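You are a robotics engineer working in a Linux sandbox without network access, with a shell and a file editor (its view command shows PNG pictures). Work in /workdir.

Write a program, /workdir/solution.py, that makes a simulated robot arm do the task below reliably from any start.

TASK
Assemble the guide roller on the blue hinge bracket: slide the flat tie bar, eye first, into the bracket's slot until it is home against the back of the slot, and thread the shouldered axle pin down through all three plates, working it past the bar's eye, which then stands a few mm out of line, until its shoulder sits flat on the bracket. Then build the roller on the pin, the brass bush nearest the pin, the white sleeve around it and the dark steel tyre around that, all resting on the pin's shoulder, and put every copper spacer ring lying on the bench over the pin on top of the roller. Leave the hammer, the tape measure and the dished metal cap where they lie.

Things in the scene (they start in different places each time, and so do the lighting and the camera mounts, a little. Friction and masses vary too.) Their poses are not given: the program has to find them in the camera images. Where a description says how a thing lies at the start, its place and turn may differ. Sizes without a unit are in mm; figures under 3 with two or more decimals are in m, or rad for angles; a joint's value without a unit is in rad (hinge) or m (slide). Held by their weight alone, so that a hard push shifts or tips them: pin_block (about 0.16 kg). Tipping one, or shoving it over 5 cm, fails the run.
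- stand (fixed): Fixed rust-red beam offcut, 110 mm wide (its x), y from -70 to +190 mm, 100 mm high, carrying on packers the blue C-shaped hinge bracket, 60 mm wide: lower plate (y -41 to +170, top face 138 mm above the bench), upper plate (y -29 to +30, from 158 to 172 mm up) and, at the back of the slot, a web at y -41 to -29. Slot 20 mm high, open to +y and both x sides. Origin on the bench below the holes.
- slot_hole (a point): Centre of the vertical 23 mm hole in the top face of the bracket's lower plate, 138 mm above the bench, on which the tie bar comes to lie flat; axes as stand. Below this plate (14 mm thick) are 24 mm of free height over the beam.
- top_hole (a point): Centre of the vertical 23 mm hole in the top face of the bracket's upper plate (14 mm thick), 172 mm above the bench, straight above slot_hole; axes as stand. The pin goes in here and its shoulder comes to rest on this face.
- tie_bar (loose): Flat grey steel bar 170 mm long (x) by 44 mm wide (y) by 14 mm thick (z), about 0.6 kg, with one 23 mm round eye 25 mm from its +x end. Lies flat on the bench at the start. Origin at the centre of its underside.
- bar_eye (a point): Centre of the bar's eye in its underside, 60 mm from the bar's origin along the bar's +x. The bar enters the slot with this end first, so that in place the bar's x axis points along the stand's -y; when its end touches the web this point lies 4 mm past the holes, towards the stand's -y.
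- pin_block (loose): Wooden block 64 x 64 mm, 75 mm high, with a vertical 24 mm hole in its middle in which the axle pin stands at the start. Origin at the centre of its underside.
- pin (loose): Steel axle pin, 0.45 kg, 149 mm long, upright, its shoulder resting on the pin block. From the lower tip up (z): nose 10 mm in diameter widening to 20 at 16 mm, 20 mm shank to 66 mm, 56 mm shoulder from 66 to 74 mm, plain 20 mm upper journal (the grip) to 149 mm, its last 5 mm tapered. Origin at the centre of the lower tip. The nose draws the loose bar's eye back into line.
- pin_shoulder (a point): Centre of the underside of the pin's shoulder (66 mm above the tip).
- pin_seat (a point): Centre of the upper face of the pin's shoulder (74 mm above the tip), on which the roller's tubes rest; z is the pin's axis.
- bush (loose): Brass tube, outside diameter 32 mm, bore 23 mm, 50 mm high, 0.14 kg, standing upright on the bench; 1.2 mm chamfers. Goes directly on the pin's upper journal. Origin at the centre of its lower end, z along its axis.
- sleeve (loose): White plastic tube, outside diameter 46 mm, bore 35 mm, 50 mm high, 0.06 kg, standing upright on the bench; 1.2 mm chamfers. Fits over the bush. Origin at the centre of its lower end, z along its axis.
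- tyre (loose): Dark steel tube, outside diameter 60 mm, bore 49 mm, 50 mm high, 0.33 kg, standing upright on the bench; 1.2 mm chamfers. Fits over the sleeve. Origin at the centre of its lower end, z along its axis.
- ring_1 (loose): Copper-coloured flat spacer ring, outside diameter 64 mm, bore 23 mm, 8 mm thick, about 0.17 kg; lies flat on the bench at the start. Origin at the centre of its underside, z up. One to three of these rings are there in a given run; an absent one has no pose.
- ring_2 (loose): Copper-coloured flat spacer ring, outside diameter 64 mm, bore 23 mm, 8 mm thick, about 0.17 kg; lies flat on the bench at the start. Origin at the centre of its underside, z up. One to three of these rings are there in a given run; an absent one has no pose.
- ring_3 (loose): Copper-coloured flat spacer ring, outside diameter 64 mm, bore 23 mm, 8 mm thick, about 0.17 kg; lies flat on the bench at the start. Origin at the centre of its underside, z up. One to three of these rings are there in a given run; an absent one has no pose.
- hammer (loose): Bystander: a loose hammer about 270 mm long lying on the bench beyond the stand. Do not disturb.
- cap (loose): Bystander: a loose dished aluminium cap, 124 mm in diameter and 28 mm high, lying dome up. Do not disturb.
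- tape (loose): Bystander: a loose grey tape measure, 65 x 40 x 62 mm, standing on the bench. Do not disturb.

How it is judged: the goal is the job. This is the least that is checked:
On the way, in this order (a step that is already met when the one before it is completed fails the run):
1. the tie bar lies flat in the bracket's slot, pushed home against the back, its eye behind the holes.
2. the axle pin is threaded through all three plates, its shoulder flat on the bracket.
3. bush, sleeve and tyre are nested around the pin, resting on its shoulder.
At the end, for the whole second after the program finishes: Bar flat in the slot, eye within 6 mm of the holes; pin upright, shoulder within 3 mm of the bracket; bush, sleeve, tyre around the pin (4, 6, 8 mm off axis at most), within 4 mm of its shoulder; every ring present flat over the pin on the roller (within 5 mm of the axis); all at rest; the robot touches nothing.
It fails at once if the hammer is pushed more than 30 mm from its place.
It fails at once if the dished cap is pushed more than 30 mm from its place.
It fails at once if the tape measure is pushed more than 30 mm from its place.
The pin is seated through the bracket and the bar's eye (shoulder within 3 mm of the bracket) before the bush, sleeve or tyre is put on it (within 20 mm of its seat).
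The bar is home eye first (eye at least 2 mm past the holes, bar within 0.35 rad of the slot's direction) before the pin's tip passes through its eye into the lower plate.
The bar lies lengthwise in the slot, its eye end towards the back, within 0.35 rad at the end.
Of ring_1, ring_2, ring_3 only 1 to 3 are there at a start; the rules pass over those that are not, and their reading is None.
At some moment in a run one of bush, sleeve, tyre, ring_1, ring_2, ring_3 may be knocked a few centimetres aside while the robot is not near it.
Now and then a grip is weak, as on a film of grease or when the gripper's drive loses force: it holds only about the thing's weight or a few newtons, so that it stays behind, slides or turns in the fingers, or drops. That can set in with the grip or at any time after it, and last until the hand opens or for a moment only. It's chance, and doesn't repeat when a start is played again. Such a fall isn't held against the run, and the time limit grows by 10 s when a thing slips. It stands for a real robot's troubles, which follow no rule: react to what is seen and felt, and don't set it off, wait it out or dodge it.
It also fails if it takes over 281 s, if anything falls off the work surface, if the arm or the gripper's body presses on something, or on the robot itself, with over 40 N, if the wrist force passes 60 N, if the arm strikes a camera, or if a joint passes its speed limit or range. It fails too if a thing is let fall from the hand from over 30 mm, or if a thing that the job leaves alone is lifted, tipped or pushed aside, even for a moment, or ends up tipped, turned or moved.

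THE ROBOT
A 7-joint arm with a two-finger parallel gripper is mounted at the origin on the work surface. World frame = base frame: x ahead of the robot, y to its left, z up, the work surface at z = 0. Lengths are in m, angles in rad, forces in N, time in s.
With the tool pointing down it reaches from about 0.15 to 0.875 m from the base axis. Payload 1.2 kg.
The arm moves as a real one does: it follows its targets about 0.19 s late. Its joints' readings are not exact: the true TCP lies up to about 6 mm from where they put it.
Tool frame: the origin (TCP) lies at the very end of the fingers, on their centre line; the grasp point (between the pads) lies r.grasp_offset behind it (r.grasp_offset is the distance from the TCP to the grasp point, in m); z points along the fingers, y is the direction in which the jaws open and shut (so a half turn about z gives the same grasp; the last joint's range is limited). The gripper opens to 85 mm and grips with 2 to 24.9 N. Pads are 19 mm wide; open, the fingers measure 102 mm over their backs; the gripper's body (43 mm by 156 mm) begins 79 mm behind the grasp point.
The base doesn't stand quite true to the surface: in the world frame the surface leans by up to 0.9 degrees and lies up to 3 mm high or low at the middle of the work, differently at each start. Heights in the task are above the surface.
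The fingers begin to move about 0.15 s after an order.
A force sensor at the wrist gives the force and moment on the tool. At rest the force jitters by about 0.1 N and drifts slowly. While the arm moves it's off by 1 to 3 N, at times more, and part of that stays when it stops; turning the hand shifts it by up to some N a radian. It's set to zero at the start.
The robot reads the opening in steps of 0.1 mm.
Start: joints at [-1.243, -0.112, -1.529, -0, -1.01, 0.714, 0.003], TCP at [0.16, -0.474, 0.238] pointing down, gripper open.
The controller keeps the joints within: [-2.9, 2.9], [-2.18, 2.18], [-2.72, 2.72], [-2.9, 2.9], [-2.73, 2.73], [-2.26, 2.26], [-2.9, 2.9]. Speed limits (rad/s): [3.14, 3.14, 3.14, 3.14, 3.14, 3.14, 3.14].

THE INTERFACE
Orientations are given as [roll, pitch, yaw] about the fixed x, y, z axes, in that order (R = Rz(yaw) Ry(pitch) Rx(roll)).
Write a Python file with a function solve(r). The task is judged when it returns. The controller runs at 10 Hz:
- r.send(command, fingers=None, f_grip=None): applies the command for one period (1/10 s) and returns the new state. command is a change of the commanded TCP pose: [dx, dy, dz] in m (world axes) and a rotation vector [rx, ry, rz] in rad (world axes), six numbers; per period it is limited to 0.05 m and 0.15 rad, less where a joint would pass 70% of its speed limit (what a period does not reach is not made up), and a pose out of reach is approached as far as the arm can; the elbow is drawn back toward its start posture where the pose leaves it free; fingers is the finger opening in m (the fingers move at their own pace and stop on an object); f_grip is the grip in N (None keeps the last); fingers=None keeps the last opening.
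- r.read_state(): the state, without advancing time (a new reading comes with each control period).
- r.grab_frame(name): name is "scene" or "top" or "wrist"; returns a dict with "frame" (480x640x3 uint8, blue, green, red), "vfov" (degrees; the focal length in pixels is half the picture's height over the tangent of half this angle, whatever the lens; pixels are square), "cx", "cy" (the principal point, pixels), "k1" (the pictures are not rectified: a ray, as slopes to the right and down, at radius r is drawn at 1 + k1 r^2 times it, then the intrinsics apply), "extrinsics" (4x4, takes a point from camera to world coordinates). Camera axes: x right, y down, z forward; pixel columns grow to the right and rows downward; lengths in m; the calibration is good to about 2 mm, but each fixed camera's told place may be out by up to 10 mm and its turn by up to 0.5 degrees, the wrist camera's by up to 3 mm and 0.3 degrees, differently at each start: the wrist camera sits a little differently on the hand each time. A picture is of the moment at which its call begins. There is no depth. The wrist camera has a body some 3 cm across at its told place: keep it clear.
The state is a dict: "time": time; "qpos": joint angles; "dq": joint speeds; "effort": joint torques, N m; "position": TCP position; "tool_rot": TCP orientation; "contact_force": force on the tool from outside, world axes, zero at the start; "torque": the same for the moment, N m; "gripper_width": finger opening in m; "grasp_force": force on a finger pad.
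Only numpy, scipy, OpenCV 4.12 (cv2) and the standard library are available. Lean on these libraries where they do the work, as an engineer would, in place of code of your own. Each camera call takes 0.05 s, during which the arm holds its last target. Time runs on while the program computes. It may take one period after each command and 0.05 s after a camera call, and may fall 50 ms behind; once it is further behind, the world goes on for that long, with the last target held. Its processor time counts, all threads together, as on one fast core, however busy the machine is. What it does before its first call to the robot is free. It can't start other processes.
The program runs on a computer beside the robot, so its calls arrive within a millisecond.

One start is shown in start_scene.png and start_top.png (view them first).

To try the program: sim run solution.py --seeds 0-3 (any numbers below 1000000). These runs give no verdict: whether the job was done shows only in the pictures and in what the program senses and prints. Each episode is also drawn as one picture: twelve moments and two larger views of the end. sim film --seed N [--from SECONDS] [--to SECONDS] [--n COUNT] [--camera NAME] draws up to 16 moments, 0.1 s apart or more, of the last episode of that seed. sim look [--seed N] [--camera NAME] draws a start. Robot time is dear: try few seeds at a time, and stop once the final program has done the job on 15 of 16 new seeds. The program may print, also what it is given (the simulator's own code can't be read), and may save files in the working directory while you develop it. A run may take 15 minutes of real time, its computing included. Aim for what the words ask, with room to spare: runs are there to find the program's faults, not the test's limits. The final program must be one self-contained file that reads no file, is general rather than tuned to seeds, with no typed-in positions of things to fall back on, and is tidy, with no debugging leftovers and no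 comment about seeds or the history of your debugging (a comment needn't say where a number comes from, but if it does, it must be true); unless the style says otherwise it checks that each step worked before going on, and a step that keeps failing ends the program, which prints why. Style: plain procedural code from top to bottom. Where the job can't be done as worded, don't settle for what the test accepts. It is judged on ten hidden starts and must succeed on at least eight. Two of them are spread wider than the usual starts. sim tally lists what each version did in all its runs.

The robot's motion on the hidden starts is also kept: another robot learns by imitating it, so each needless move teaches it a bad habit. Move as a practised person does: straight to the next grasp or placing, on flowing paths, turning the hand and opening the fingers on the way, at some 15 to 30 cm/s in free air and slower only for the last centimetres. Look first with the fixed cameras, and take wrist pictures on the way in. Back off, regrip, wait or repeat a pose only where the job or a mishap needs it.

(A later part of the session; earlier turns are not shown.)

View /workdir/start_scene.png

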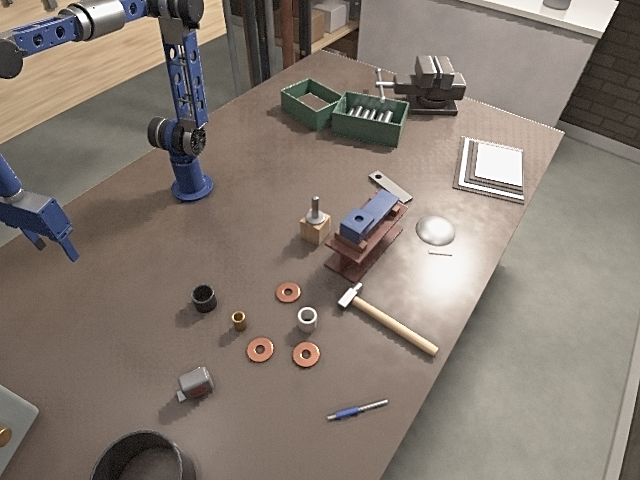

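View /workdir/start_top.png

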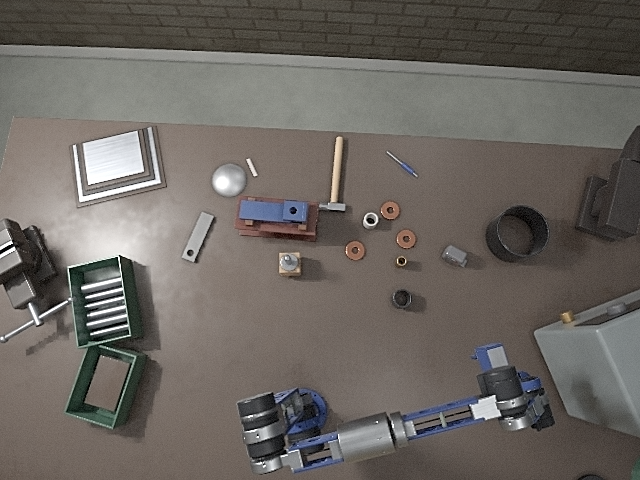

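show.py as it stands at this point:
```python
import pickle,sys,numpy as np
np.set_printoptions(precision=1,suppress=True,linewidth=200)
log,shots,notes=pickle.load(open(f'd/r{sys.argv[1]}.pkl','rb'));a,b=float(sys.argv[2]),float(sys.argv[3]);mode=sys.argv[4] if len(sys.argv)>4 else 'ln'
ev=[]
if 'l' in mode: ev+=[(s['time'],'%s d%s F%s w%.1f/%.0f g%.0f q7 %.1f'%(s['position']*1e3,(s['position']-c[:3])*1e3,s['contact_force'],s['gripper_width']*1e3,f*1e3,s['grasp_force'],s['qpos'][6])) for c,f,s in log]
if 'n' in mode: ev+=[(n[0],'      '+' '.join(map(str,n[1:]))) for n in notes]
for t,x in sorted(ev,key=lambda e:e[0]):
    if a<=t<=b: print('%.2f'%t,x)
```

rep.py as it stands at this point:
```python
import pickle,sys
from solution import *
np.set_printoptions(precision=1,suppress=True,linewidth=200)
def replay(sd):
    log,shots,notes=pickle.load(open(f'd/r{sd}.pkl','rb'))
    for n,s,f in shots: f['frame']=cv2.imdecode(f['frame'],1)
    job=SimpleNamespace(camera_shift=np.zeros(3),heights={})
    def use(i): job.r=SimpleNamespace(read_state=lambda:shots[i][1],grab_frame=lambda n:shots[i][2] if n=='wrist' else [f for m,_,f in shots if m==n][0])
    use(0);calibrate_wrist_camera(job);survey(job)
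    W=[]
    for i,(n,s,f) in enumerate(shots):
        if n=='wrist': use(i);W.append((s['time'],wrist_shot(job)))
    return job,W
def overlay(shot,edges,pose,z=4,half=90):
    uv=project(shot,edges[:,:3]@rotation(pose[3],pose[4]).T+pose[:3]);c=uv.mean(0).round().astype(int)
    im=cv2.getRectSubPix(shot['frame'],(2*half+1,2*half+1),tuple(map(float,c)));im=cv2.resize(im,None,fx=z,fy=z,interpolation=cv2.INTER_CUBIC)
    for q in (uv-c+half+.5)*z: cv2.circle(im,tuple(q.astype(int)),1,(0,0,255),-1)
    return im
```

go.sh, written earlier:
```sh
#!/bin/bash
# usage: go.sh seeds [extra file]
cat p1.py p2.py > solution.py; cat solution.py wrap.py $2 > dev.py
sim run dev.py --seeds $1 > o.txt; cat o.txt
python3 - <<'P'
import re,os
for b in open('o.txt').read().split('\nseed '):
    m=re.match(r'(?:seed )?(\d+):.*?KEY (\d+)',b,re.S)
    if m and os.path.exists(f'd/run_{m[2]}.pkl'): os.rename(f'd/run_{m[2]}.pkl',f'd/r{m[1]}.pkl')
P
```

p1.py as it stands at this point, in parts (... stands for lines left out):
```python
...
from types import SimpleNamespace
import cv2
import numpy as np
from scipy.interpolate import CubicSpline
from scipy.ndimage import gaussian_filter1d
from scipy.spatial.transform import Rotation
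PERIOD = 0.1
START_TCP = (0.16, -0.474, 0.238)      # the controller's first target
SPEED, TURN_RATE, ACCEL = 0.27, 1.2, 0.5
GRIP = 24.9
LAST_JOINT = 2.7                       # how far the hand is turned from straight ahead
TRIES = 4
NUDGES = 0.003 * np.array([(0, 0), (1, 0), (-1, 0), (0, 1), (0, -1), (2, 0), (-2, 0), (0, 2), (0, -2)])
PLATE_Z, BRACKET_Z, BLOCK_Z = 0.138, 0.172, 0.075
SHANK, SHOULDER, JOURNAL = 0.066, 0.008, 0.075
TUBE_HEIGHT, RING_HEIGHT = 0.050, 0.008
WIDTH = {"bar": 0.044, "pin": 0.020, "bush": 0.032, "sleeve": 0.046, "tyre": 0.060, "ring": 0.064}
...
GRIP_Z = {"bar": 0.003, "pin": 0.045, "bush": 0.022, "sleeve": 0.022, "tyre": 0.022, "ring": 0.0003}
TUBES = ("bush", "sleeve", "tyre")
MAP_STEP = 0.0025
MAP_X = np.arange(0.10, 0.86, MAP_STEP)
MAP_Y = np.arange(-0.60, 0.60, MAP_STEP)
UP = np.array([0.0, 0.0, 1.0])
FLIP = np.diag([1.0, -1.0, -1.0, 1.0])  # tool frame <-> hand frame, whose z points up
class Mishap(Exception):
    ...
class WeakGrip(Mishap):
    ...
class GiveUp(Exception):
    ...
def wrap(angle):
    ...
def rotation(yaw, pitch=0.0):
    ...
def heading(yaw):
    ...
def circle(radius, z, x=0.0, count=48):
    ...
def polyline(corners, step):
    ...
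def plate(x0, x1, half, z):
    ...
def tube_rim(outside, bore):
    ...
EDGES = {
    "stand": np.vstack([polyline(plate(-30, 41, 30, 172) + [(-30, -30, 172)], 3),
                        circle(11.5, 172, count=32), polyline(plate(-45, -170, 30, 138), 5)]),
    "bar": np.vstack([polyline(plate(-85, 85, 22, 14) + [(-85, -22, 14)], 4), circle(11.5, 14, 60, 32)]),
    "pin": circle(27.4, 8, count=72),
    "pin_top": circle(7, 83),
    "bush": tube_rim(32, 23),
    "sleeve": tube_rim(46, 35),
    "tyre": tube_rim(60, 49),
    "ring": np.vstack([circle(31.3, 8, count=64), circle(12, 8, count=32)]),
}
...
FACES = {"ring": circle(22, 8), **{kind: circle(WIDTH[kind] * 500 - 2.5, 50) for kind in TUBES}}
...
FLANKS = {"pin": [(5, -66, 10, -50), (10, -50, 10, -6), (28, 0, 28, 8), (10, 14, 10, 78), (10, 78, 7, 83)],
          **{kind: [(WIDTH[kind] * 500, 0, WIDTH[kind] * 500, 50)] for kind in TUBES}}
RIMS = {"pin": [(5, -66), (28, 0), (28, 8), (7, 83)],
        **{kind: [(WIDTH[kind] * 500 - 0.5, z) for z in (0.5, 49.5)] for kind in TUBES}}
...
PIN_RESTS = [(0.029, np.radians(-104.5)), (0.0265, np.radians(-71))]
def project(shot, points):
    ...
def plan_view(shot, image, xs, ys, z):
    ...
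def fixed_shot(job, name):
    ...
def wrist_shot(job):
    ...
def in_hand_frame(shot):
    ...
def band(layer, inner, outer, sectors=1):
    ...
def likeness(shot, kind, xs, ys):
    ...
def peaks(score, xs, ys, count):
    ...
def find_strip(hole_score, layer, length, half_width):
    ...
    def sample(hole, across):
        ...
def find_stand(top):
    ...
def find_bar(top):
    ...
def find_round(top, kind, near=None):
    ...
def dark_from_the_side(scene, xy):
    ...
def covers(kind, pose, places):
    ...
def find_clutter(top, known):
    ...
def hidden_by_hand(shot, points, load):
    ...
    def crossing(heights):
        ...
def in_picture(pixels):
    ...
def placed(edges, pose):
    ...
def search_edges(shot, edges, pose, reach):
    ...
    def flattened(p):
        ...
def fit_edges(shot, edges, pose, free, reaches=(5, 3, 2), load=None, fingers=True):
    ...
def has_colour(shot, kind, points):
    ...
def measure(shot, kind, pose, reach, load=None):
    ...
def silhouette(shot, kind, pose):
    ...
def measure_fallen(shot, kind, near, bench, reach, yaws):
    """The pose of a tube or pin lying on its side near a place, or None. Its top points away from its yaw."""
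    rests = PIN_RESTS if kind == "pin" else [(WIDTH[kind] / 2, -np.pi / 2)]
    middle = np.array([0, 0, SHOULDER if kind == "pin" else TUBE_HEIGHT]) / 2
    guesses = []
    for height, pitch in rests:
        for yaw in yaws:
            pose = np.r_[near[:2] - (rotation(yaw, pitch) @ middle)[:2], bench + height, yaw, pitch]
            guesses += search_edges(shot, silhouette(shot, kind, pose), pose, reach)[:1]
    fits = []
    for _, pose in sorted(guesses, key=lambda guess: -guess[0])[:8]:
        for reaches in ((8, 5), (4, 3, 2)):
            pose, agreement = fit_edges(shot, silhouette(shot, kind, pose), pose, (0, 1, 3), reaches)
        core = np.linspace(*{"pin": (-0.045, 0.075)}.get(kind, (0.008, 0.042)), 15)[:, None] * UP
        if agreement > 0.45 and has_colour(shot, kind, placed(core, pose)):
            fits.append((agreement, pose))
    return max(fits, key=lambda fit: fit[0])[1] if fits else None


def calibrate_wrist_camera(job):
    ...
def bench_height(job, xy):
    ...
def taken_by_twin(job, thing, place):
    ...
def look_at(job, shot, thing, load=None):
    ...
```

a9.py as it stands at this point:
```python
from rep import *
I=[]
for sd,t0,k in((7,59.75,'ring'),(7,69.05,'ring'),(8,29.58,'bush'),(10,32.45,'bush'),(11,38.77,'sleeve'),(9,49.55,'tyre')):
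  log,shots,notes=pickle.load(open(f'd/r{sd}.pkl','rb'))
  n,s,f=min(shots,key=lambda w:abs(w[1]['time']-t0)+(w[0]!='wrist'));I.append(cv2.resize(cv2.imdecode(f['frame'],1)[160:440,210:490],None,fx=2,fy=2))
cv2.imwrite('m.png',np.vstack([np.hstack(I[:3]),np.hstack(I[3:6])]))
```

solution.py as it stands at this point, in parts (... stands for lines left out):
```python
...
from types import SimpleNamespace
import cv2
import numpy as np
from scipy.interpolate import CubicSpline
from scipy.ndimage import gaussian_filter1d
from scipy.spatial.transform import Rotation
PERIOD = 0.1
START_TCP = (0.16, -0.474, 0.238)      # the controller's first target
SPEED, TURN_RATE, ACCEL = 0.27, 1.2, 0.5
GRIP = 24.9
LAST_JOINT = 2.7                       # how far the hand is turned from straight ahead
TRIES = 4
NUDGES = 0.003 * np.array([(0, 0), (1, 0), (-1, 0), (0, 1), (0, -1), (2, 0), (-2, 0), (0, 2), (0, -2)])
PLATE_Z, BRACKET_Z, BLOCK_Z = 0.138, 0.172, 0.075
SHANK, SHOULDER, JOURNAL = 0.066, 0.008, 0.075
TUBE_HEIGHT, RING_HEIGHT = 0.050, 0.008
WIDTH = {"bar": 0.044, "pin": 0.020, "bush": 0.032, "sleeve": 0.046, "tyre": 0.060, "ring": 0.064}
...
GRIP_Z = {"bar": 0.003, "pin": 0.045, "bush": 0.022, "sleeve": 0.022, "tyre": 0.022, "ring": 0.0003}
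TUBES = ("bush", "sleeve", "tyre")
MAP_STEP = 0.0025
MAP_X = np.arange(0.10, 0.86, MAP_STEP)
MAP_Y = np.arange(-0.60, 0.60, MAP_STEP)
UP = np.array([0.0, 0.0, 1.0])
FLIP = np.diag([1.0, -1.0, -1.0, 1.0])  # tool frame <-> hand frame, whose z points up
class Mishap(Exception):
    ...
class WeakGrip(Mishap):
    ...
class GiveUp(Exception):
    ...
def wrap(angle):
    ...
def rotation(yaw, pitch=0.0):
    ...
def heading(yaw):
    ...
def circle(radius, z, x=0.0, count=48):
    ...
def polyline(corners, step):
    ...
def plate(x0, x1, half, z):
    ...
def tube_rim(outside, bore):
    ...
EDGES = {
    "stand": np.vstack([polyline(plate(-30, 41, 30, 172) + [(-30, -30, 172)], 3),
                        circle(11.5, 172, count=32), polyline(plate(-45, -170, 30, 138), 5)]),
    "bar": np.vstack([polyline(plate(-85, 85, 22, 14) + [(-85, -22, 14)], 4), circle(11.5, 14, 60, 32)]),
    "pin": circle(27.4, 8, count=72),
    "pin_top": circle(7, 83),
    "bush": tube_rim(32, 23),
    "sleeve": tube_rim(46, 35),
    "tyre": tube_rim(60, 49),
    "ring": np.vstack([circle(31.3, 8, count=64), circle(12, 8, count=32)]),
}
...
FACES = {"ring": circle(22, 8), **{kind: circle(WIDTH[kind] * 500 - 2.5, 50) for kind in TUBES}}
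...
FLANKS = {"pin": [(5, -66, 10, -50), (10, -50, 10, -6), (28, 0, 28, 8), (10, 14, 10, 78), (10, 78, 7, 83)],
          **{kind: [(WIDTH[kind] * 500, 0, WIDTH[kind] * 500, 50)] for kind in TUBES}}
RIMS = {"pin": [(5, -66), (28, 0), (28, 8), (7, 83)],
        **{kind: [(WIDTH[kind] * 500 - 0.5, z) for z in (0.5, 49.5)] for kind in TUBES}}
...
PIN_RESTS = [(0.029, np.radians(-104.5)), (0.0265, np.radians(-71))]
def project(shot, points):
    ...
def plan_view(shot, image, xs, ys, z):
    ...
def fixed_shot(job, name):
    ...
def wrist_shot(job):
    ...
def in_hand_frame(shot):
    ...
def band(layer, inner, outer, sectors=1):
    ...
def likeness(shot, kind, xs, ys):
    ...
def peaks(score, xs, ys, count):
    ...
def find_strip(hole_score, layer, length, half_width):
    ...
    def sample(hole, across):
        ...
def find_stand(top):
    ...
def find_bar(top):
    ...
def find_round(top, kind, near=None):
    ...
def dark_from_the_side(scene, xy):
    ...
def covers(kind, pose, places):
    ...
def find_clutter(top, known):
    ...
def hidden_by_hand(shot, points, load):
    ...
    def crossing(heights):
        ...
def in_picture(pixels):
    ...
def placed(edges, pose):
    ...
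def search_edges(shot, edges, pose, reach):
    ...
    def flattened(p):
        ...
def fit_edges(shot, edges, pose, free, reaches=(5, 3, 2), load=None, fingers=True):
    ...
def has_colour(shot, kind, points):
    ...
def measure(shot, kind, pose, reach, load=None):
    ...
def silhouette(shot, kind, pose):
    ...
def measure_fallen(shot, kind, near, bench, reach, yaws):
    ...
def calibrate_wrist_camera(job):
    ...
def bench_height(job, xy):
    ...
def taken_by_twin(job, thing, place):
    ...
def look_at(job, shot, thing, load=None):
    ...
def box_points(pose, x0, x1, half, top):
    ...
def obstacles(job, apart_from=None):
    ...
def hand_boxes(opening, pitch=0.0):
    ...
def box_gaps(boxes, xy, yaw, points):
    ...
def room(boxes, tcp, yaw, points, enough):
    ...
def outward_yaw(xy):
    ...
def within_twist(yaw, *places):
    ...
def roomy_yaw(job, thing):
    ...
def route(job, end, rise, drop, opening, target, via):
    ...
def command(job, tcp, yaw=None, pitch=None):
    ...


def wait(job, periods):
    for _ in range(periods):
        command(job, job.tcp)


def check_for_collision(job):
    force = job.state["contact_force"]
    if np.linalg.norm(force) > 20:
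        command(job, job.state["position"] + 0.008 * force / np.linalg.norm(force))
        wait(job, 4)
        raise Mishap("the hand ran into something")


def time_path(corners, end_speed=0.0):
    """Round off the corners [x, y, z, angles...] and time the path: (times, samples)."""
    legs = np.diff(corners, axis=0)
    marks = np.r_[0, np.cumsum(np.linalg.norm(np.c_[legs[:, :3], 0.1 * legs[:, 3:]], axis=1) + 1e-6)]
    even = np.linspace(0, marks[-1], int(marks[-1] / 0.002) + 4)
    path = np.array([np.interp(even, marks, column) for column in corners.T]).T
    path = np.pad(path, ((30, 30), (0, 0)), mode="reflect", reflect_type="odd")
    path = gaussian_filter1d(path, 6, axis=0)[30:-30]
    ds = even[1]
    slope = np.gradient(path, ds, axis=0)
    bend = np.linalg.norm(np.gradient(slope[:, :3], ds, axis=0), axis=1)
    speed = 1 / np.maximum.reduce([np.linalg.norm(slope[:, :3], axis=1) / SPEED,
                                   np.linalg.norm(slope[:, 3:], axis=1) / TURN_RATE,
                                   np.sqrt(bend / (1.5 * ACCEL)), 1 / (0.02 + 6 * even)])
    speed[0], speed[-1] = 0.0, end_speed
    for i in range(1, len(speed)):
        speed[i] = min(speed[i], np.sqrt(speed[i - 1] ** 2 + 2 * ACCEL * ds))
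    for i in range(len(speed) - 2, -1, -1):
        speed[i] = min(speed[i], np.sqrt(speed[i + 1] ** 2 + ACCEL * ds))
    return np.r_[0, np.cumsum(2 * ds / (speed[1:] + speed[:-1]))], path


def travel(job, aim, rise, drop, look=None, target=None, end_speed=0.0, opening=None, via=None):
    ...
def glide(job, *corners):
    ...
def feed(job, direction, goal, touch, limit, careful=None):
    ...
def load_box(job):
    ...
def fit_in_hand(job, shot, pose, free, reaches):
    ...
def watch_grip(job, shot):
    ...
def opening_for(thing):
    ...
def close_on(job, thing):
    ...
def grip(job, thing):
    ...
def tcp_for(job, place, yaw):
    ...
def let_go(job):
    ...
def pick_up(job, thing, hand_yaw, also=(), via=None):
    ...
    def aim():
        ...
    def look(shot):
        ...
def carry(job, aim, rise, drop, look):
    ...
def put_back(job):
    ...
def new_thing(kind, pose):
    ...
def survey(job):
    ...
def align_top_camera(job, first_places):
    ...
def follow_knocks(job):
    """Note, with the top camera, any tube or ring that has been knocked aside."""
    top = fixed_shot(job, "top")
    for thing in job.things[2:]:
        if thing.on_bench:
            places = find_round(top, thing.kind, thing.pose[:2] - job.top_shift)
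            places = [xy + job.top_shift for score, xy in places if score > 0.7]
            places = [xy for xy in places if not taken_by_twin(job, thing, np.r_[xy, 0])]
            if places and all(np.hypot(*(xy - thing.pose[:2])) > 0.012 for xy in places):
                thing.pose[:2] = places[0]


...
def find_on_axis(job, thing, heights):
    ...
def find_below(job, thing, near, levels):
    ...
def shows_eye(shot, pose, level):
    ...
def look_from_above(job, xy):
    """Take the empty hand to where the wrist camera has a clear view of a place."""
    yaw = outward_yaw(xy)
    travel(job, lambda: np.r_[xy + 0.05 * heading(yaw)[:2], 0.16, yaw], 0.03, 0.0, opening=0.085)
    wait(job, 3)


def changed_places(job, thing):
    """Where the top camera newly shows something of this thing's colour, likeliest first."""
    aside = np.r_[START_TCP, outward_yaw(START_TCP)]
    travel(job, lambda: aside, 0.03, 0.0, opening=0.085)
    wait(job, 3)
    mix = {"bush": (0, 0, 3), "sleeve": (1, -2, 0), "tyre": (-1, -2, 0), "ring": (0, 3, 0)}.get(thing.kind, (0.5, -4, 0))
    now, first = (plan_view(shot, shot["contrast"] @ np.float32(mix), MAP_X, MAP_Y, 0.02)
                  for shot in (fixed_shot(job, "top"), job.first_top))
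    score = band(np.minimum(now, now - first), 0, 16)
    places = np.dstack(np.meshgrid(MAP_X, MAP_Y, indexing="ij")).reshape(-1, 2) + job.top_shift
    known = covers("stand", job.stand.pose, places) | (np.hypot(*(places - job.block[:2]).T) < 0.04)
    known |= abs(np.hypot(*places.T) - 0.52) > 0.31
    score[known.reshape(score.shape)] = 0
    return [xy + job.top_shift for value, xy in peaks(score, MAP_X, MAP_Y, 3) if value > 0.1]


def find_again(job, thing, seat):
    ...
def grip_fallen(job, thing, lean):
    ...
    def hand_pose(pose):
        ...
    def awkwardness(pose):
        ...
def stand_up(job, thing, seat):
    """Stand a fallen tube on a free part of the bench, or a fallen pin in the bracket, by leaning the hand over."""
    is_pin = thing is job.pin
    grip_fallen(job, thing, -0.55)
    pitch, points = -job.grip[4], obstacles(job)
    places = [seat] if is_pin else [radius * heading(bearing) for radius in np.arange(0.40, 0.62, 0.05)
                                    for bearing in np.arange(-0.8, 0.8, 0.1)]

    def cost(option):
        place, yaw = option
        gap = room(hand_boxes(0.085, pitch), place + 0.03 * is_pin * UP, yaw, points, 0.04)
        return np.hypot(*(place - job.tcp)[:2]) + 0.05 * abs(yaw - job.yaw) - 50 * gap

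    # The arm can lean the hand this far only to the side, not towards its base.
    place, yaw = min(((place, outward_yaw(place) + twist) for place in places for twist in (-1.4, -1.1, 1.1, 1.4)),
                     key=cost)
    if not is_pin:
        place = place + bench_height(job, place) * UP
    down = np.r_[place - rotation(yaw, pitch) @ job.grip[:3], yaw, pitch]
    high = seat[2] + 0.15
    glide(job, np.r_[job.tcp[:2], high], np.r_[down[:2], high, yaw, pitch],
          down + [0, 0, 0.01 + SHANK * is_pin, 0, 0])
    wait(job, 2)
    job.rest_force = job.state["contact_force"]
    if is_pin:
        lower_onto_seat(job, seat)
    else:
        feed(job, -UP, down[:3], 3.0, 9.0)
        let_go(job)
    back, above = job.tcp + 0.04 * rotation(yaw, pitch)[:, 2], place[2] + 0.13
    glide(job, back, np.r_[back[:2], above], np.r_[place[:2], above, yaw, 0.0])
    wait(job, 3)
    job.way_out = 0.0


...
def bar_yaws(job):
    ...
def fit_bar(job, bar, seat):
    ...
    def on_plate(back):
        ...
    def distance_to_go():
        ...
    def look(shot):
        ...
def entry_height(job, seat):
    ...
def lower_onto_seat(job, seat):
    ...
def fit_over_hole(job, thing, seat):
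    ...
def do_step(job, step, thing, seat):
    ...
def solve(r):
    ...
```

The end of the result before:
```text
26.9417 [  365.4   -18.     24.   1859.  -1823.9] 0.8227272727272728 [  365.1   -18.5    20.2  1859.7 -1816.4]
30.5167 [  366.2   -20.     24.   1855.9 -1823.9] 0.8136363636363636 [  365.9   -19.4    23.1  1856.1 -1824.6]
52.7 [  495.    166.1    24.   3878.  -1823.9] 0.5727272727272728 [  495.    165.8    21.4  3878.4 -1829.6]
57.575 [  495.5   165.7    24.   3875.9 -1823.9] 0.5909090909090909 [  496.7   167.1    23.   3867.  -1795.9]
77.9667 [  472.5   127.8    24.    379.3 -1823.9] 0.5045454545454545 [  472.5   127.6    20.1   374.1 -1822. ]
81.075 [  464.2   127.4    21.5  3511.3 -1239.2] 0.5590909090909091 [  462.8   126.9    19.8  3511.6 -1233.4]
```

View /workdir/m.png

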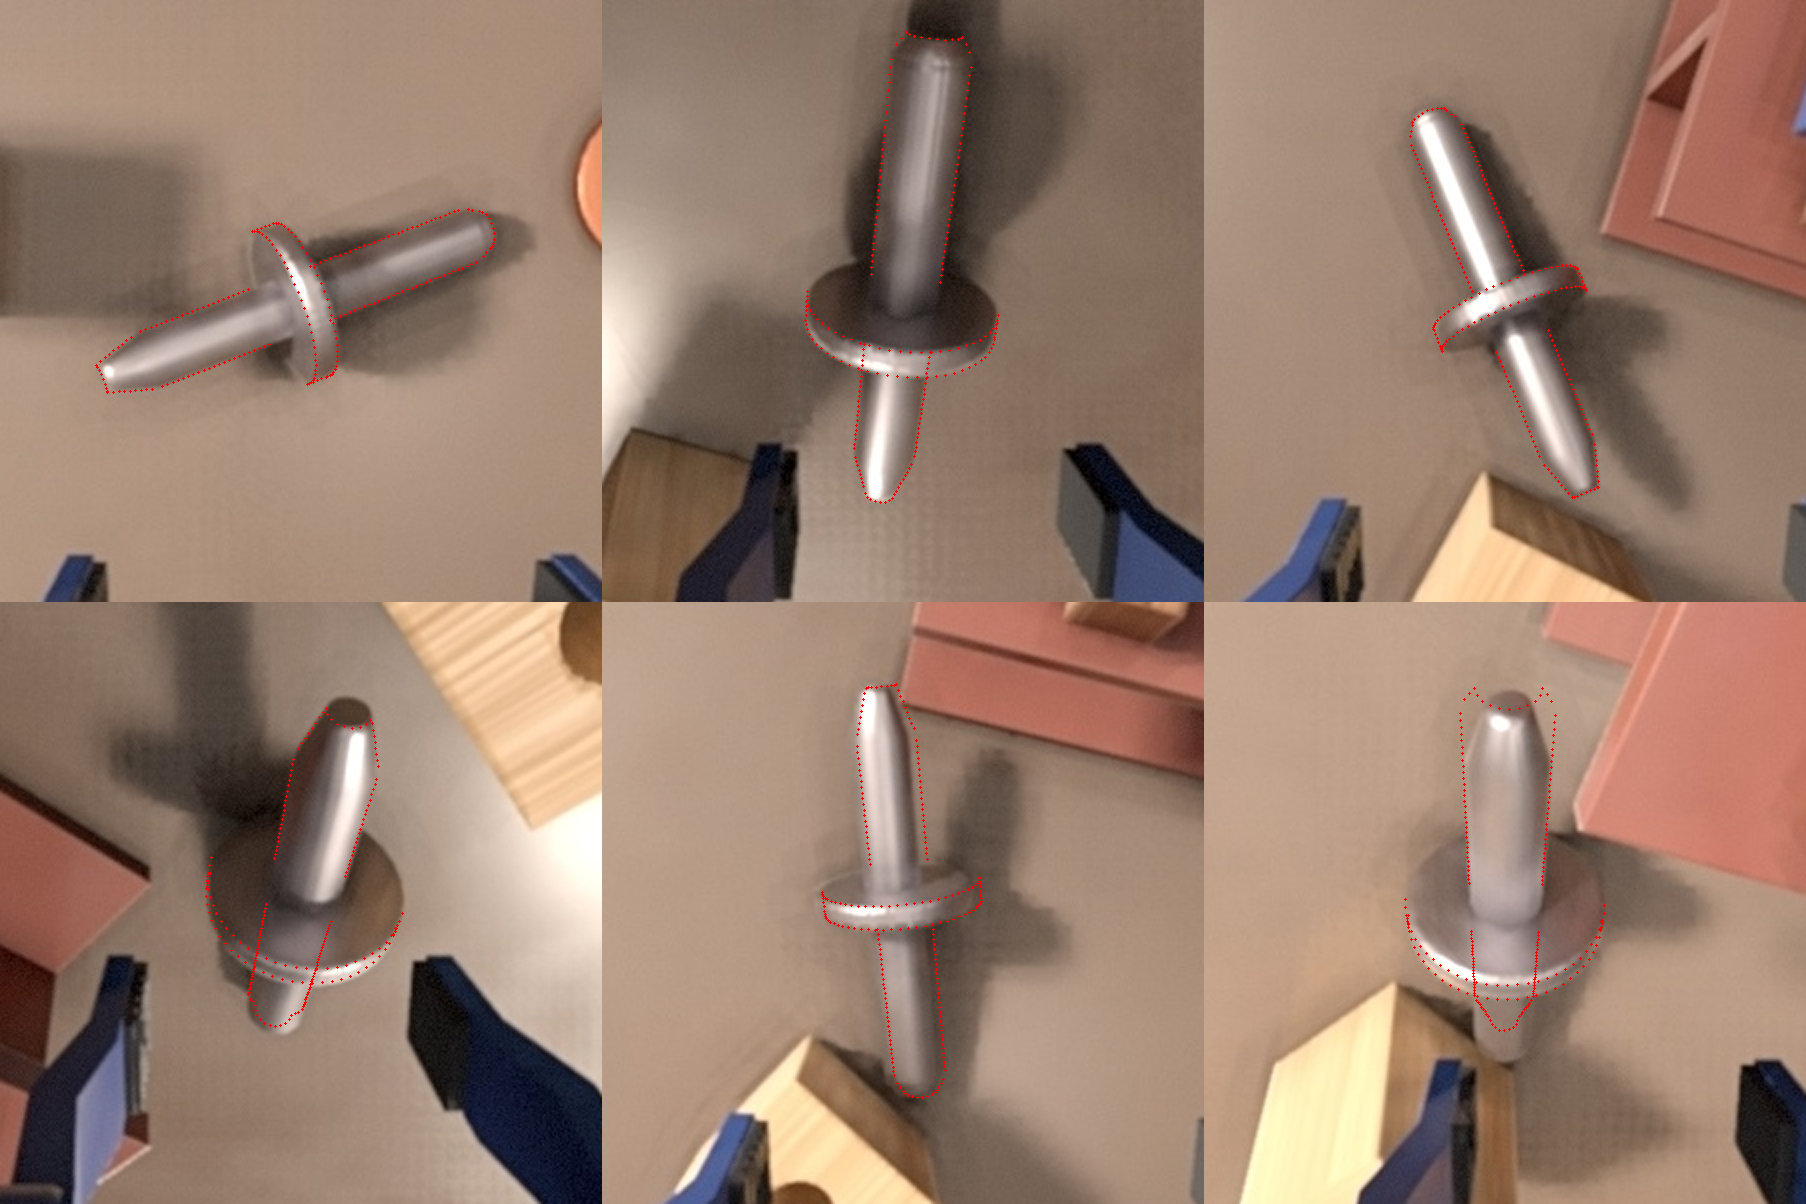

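```bash
cd /workdir; sed -i 's/if agreement > 0.45 and has_colour/if agreement > 0.4 and has_colour/' p1.py; time ./go.sh 3-4 x_drop.py
```

```text
seed 3: ran (118.14 s, 3.14 s of it while the program computed)
  peaks (forces smoothed over 0.04 s; joint_speed as a share of its limit): {'wrist_N': 8.62, 'joint_speed': 0.67}
  printed:
    DROP pin 18.3083 [0.4143 0.122  0.2257]
    18.9 s: the pin slipped out of the fingers
      fallen 20.1 None
      fallen 28.1 [ 0.4165  0.0215  0.0245  1.1438 -1.8239]
      fallen 30.7 [ 0.4166  0.0202  0.0245  1.1452 -1.8239]
    DROP bush 46.3417 [ 0.6417 -0.2221  0.1182]
    46.9 s: the bush slipped out of the fingers
      fallen 47.4 None
      fallen 54.5 [ 0.5707 -0.1409  0.0119  0.5672 -1.5708]
      fallen 57.2 [ 0.5774 -0.1474  0.0121  0.5878 -1.5708]
    DROP sleeve 80.9083 [ 0.5538 -0.2537  0.1317]
    81.5 s: the sleeve slipped out of the fingers
      fallen 82.0 None
      fallen 89.7 [ 0.8157 -0.1645  0.0223  2.2051 -1.5708]
      fallen 91.2 [ 0.8165 -0.1661  0.0224  2.2124 -1.5708]
    105.0 s: the fingers did not close on the sleeve
    108.9 s: the fingers did not close on the sleeve
    112.8 s: the fingers did not close on the sleeve
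    116.7 s: the fingers did not close on the sleeve
    Stopped: the sleeve could not be fitted in 5 tries
    bar 2.9 | bar> 0.0 | pin 0.3 | bush -4.2 | bush 1.2 | sleeve -1.7
    KEY 2307239 T 116.6917
    WEAK [(18.7, 0.0, 23.3), (18.8, 0.0, 20.6), (18.9, 0.0, 9.3), (46.7, 0.0, 34.8), (46.8, 0.0, 32.1), (46.9, 0.0, 20.7), (81.3, 0.0, 48.3), (81.4, 0.0, 45.5), (81.5, 0.0, 34.2), (104.9, 0.0, 0.4), (105.0, 0.0, 0.4), (108.8, 0.0, 0.4)] 17
seed 4: ran (28.68 s, 2.33 s of it while the program computed)
  peaks (forces smoothed over 0.04 s; joint_speed as a share of its limit): {'wrist_N': 9.44, 'joint_speed': 0.26}
  printed:
    DROP pin 17.625 [ 0.4518 -0.0775  0.232 ]
    18.2 s: the pin slipped out of the fingers
      fallen 19.4 None
      fallen 27.3 None
    Stopped: the pin got away and is not to be found
    bar 0.2 | bar> -2.0
    KEY 2545071 T 27.325
    WEAK [(18.0, 0.0, 23.3), (18.1, 0.0, 20.5), (18.2, 0.0, 9.2)] 3
seed 3 drawn, picture: /workdir/pics/film_50_3.png
seed 4 drawn, picture: /workdir/pics/film_50_4.png
2 run

real	3m4.256s
user	0m0.046s
sys	0m0.016s
```

```bash
cd /workdir; python3 - <<'E'
import pickle,numpy as np,cv2
I=[]
for sd,ts in((3,(89.4,91,101.5,103,106.3,107.5)),(4,(18.7,23.5,27))):
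  log,shots,notes=pickle.load(open(f'd/r{sd}.pkl','rb'))
  S=[(s['time'],cv2.imdecode(f['frame'],1)) for n,s,f in shots]
  I+=[cv2.putText(i,'%.2f'%t,(5,25),0,.9,(0,255,255),2) for t,i in [min(S,key=lambda x:abs(x[0]-t)) for t in ts]]
cv2.imwrite('m.png',np.vstack([np.hstack(I[:3]),np.hstack(I[3:6]),np.hstack(I[6:])]))
E
python3 show.py 3 91 105 | awk 'NR%4==0 || /sleeve/'
```

View /workdir/m.png

```text
91.42 [ 826.8 -179.1  153.3] d[-0.3  1.   4.4] F[-0.2  0.2 -0.1] w77.9/78 g0 q7 0.7
91.82 [ 829.8 -177.6  133.5] d[ 2.1  3.4 27.5] F[-0.6  0.9  0.1] w77.9/78 g0 q7 0.7
92.22 [ 824.7 -185.3   73.9] d[-3.3 -3.8 30.3] F[ 0.3 -0.1 -0.9] w77.9/78 g0 q7 0.7
92.62 [ 824.7 -179.3   30.1] d[-3.3  2.2 15.6] F[-0.  -0.  -0.7] w77.9/78 g0 q7 0.7
93.02 [ 823.8 -177.9   21.7] d[-4.2  3.5  8.7] F[ 0.1  0.  -0.2] w64.0/0 g0 q7 0.7
93.59 [ 824.4 -178.6   23.6] d[-3.6  2.9  9. ] F[ 0.1  0.2 -0.9] w43.9/0 g25 q7 0.7
93.99 [ 823.9 -178.7   38.4] d[ -4.1   2.8 -15. ] F[ 0.6  0.7 -1.1] w43.9/0 g25 q7 0.7
94.39 [ 817.1 -177.8  108.2] d[-10.8   3.7 -47. ] F[ 0.1  0.7 -1.1] w43.9/0 g25 q7 0.7
94.79 [ 798.4 -171.7  216.4] d[-29.6   9.8 -42.3] F[-0.2 -0.  -0.1] w43.9/0 g25 q7 0.8
95.19 [ 775.2 -162.7  290.9] d[-50.   14.6 -31.4] F[ 0.1  0.2 -0.4] w43.9/0 g25 q7 0.8
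95.59 [ 757.6 -140.5  318.7] d[-24.7 -27.9  -7.9] F[ 0.5 -0.5 -1.4] w43.9/0 g25 q7 0.8
95.99 [701.2 -49.2 322.9] d[-21.4 -26.6  -3.7] F[-0.2 -0.2 -1. ] w43.9/0 g25 q7 0.9
96.39 [637.1  44.2 320.3] d[-25.8 -23.2  -6.4] F[-0.1  1.1 -0.3] w43.9/0 g25 q7 1.2
96.79 [577.3 132.5 317.8] d[-26.7 -23.7  -8.8] F[ 0.3  0.6 -0.4] w43.9/0 g25 q7 1.5
97.19 [527.  210.9 319.1] d[-33.9 -10.4  -7.2] F[-0.3  0.4 -0.6] w43.9/0 g25 q7 1.8
97.59 [503.  249.1 301.8] d[-48.3  13.5  25.3] F[ 0.  1. -0.] w43.9/0 g25 q7 1.9
97.99 [503.5 248.5 209.8] d[-47.9  12.9  40.9] F[ 0.4  0.5 -0.1] w43.9/0 g25 q7 2.1
98.39 [503.5 248.7 108.7] d[-47.9  13.1  27.9] F[-0.   0.1 -1.5] w43.9/0 g25 q7 2.2
98.79 [502.  249.3  42.6] d[-49.4  13.7   9.8] F[ 0.  -0.2 -0.6] w43.9/0 g25 q7 2.3
99.19 [501.4 249.2  16.7] d[-50.   13.6  -6.2] F[ 0.2  0.1 -1.1] w43.9/0 g25 q7 2.4
99.59 [501.2 248.4  11.3] d[-50.2  12.8  -5. ] F[-0.2  0.8  0.8] w43.9/0 g25 q7 2.4
99.99 [501.2 250.1   5.7] d[-50.2  14.5  -6.5] F[-1.1 -0.  -0.6] w46.8/62 g0 q7 2.4
100.39 [500.4 249.8   5.3] d[-45.5   5.6 -13.2] F[1.8 0.9 1.4] w62.0/62 g1 q7 2.4
100.79 [484.8 273.2  28.8] d[-48.2   8.9 -41.3] F[-0.5  1.2 -0.5] w62.0/62 g0 q7 2.4
101.19 [483.1 278.1 102.5] d[-52.2  17.6 -24.7] F[-0.   0.5  0.2] w62.0/62 g0 q7 2.3
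101.59 [489.8 266.7 122.4] d[-54.9  20.6  -5.6] F[ 0.2  0.5 -0.8] w62.0/62 g0 q7 2.0
101.99 [494.8 244.9 119.1] d[-56.9   9.8  -9. ] F[-0.1  0.1 -0.5] w62.0/62 g0 q7 1.7
102.39 [499.  242.4 120.3] d[-53.6   8.8  -7.8] F[ 0.   0.2 -0.1] w62.0/62 g0 q7 1.5
102.64       sleeve [ 502.   247.3   -2.5 2141.6    0. ]
102.74 [502.1 246.7 120.9] d[-48.2  12.4  -5.5] F[ 0.1  0.3 -0.1] w62.0/62 g0 q7 1.5
102.79       sleeve [ 502.   247.5   -2.5 2141.6    0. ]
102.94       sleeve [ 502.   247.4   -2.5 2141.6    0. ]
103.04 [496.7 249.8 116.6] d[-30.4   8.7   5.1] F[-0.1  0.7  0.2] w62.0/68 g0 q7 1.5
103.09       sleeve [ 502.   247.4   -2.5 2141.6    0. ]
103.24       sleeve [ 501.9  247.5   -2.5 2141.6    0. ]
103.34 [464.6 258.8  93.6] d[-37.5  11.4  19. ] F[-0.6 -0.1  0.7] w68.0/68 g0 q7 1.6
103.39       sleeve [ 502.   248.3   -2.5 2141.6    0. ]
103.54       sleeve [ 502.2  248.2   -2.5 2141.6    0. ]
103.64 [453.2 263.6  54.4] d[-48.9  15.5  18.3] F[0.1 0.1 0.2] w68.0/68 g0 q7 1.6
103.69       sleeve [ 502.3  247.9   -2.5 2141.6    0. ]
103.99 [453.5 259.5  18.3] d[-48.8  11.6  -1.5] F[ 0.3 -0.2  0.1] w68.0/68 g0 q7 1.6
104.39 [453.1 260.8  11.9] d[-49.2  13.   -7.6] F[ 0.3  0.4 -0.1] w53.9/0 g0 q7 1.6
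104.79 [452.5 261.6  11.5] d[-49.8  13.7  -8. ] F[ 0.4  0.3 -0. ] w3.2/0 g0 q7 1.6
```

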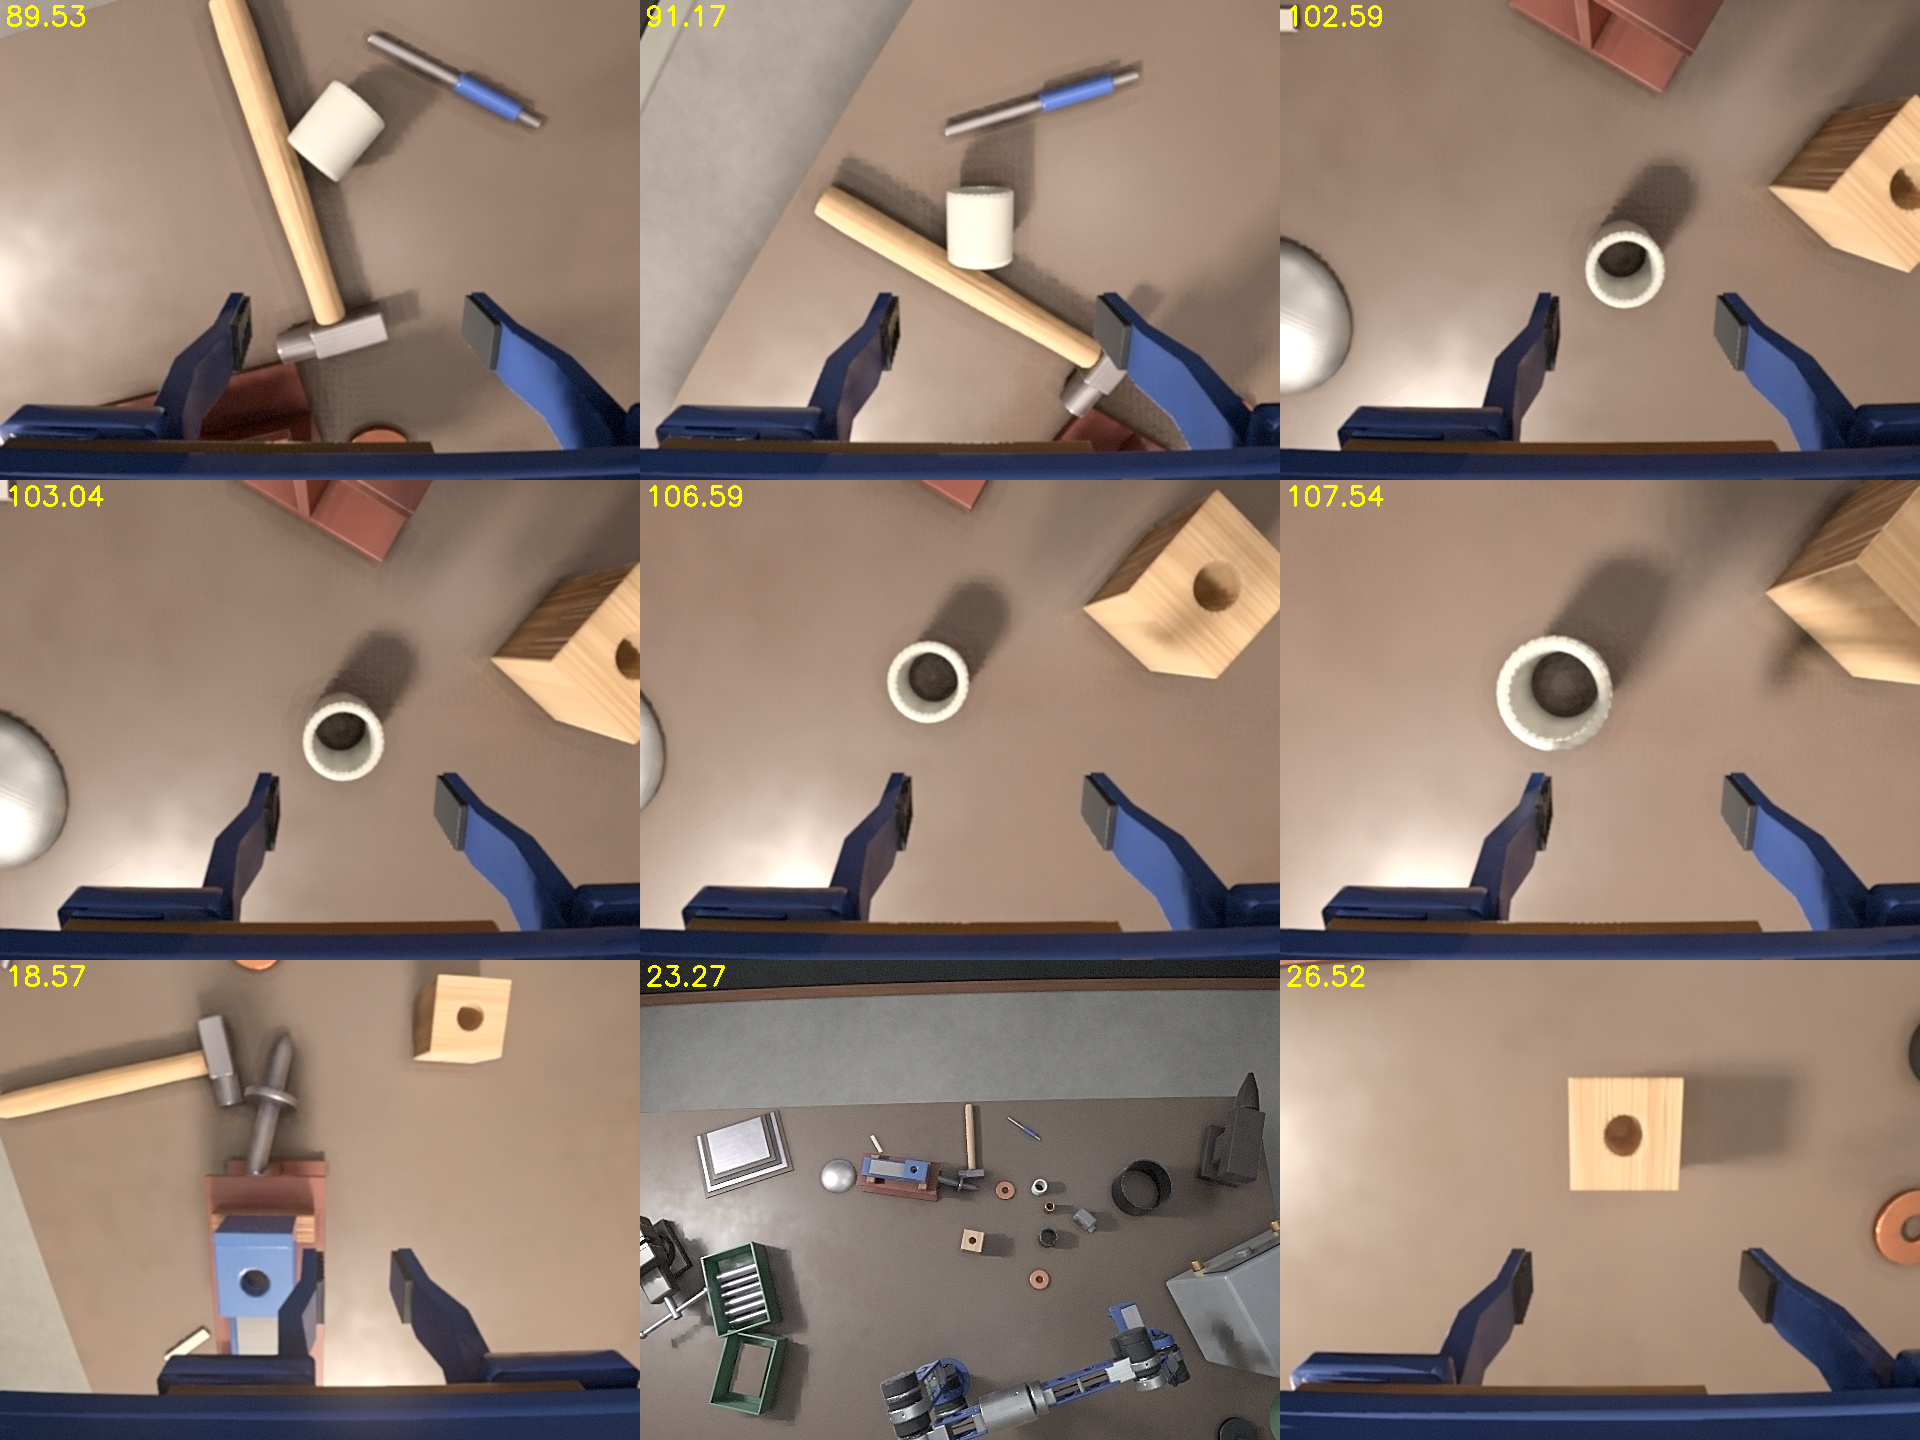

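```bash
cd /workdir; python3 - <<'E'
s=open('p2.py').read()
def rep(a,b):
    global s
    assert a in s,a
    s=s.replace(a,b)
s=s.replace("wait(job, 3)","settle(job)")
rep('''def check_for_collision''','''def settle(job):
    """Let the arm come to rest in free air, and make up any part of its commands that a limit cut short."""
    for _ in range(3):
        wait(job, 4)
        reached = Rotation.from_euler("xyz", job.state["tool_rot"]).as_matrix() @ FLIP[:3, :3]
        miss = job.tcp - job.state["position"]
        spin = Rotation.from_matrix(rotation(job.yaw, job.pitch) @ reached.T).as_rotvec()
        if np.linalg.norm(miss) < 0.004 and np.linalg.norm(spin) < 0.025:
            return
        for _ in range(8):
            job.state = job.r.send([*miss / 8, *spin / 8])


def check_for_collision''')
rep('''    speed = 1 / np.maximum.reduce([np.linalg.norm(slope[:, :3], axis=1) / SPEED,
''','''    twisting = abs(np.gradient(path[:, 3] - outward_yaw(path.T), ds))
    speed = 1 / np.maximum.reduce([np.linalg.norm(slope[:, :3], axis=1) / SPEED, twisting / (1.1 * TURN_RATE),
''')
rep('''    glide(job, np.r_[job.tcp[:2], high], np.r_[down[:2], high, yaw, pitch],
          down + [0, 0, 0.01 + SHANK * is_pin, 0, 0])
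    wait(job, 2)
''','''    glide(job, np.r_[job.tcp[:2], high], np.r_[down[:2], high, yaw, pitch])
    settle(job)
    glide(job, down + [0, 0, 0.01 + SHANK * is_pin, 0, 0])
    wait(job, 2)
''')
rep('''    mix = {"bush": (0, 0, 3), "sleeve": (1, -2, 0), "tyre": (-1, -2, 0), "ring": (0, 3, 0)}.get(thing.kind, (0.5, -4, 0))''',
'''    mix = {"bush": (0, 0, 3), "sleeve": (1, -2, 0), "tyre": (-1, -2, 0), "ring": (0, 3, 0),
           "bar": (0.5, -3, 0), "pin": (0, -3, -3)}[thing.kind]''')
rep('''                thing.pose[:2] = places[0]''','''                print(f"{job.state['time']:.1f} s: a {thing.kind} has been knocked aside")
                thing.pose[:2] = places[0]''')
open('p2.py','w').write(s)
E
cat p1.py p2.py > solution.py; python3 - <<'E'
from rep import *
for sd,kinds in((4,['pin']),(3,['pin','bush','sleeve'])):
  log,shots,notes=pickle.load(open(f'd/r{sd}.pkl','rb'))
  T=[(s,f) for n,s,f in shots if n=='top' and s['position'][1]<-.45]
  for s,f in T: f['frame']=cv2.imdecode(f['frame'],1)
  F=[fixed_shot(SimpleNamespace(r=SimpleNamespace(grab_frame=lambda n:f)),'top') for s,f in T]
  for k,f in zip(kinds,F[1:]):
    mix = {"bush": (0, 0, 3), "sleeve": (1, -2, 0),"pin": (0, -3, -3)}[k]
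    now,first=(plan_view(s,s['contrast']@np.float32(mix),MAP_X,MAP_Y,.02) for s in (f,F[0]))
    print(sd,k,[(round(v,2),p*1e3) for v,p in peaks(band(np.minimum(now,now-first),0,16),MAP_X,MAP_Y,6)])
E
sed -i "s/^DROPS=.*/DROPS={'bar':.08,'tyre':.10,'ring':.12}/" x_drop.py; ./go.sh 5-6 x_drop.py
```

```text
4 pin [(0.41, array([635., -50.])), (0.37, array([645., -10.])), (0.24, array([627.5, -85. ])), (0.11, array([ 100. , -532.5])), (0.08, array([ 217.5, -560. ])), (0.08, array([ 430., -340.]))]
3 pin [(0.33, array([417.5,   7.5])), (0.26, array([402.5, -25. ])), (0.24, array([432.5,  40. ])), (0.23, array([ 180. , -582.5])), (0.21, array([662.5, -87.5])), (0.17, array([380. , -52.5]))]
3 bush [(0.71, array([ 557.5, -172.5])), (0.55, array([412.5, 130. ])), (0.5, array([ 532.5, -197.5])), (0.26, array([ 522.5, -162.5])), (0.16, array([407.5,  95. ])), (0.15, array([ 555. , -137.5]))]
3 sleeve [(0.82, array([ 835. , -192.5])), (0.55, array([ 857.5, -220. ])), (0.24, array([420., 100.])), (0.12, array([385. , 107.5])), (0.05, array([497.5, 422.5])), (0.05, array([ 162.5, -595. ]))]
seed 5: ran (79.14 s, 2.14 s of it while the program computed)
  peaks (forces smoothed over 0.04 s; joint_speed as a share of its limit): {'wrist_N': 11.49, 'joint_speed': 0.49}
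  printed:
    DROP bar 7.5333 [0.4847 0.2895 0.0966]
    8.2 s: the bar slipped out of the fingers
    DROP tyre 62.675 [ 0.5418 -0.2928  0.11  ]
    63.2 s: the tyre slipped out of the fingers
      fallen 63.9 None
      fallen 71.2 None
      fallen 72.9 None
      fallen 74.8 None
      fallen 77.7 None
    Stopped: the tyre got away and is not to be found
    bar 5.4 | bar> -5.3 | pin -0.9 | bush -1.1 | sleeve -2.1
    KEY 2299921 T 77.6917
    WEAK [(8.0, 0.0, 49.6), (8.1, 0.0, 47.1), (8.2, 0.0, 35.8), (63.0, 0.0, 62.5), (63.1, 0.0, 59.9), (63.2, 0.0, 48.5)] 6
seed 6: ran (98.92 s, 1.82 s of it while the program computed)
  peaks (forces smoothed over 0.04 s; joint_speed as a share of its limit): {'wrist_N': 8.94, 'joint_speed': 0.5}
  printed:
    DROP bar 7.7917 [0.4965 0.4443 0.083 ]
    8.4 s: the bar slipped out of the fingers
    38.9 s: a bush has been knocked aside
    DROP tyre 60.2333 [ 0.4382 -0.1446  0.1095]
    60.9 s: the tyre slipped out of the fingers
    DROP ring 74.2333 [ 0.4894 -0.3532  0.1214]
    74.8 s: the ring slipped out of the fingers
    Assembled, with 3 spacer ring(s).
    bar 1.5 | bar> -2.5 | pin 0.2 | bush -0.0 | sleeve -1.0 | tyre -0.5 | ring -0.0 | ring -0.3 | ring -0.2
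    KEY 2355622 T 97.3833
    WEAK [(8.2, 0.0, 49.5), (8.3, 0.0, 46.9), (8.4, 0.0, 35.6), (60.7, 0.0, 65.0), (60.8, 0.0, 62.5), (60.9, 0.0, 51.2), (74.6, 0.0, 65.7), (74.7, 0.0, 63.2), (74.8, 0.0, 45.5)] 9
seed 5 drawn, picture: /workdir/pics/film_52_5.png
seed 6 drawn, picture: /workdir/pics/film_52_6.png
2 run
```

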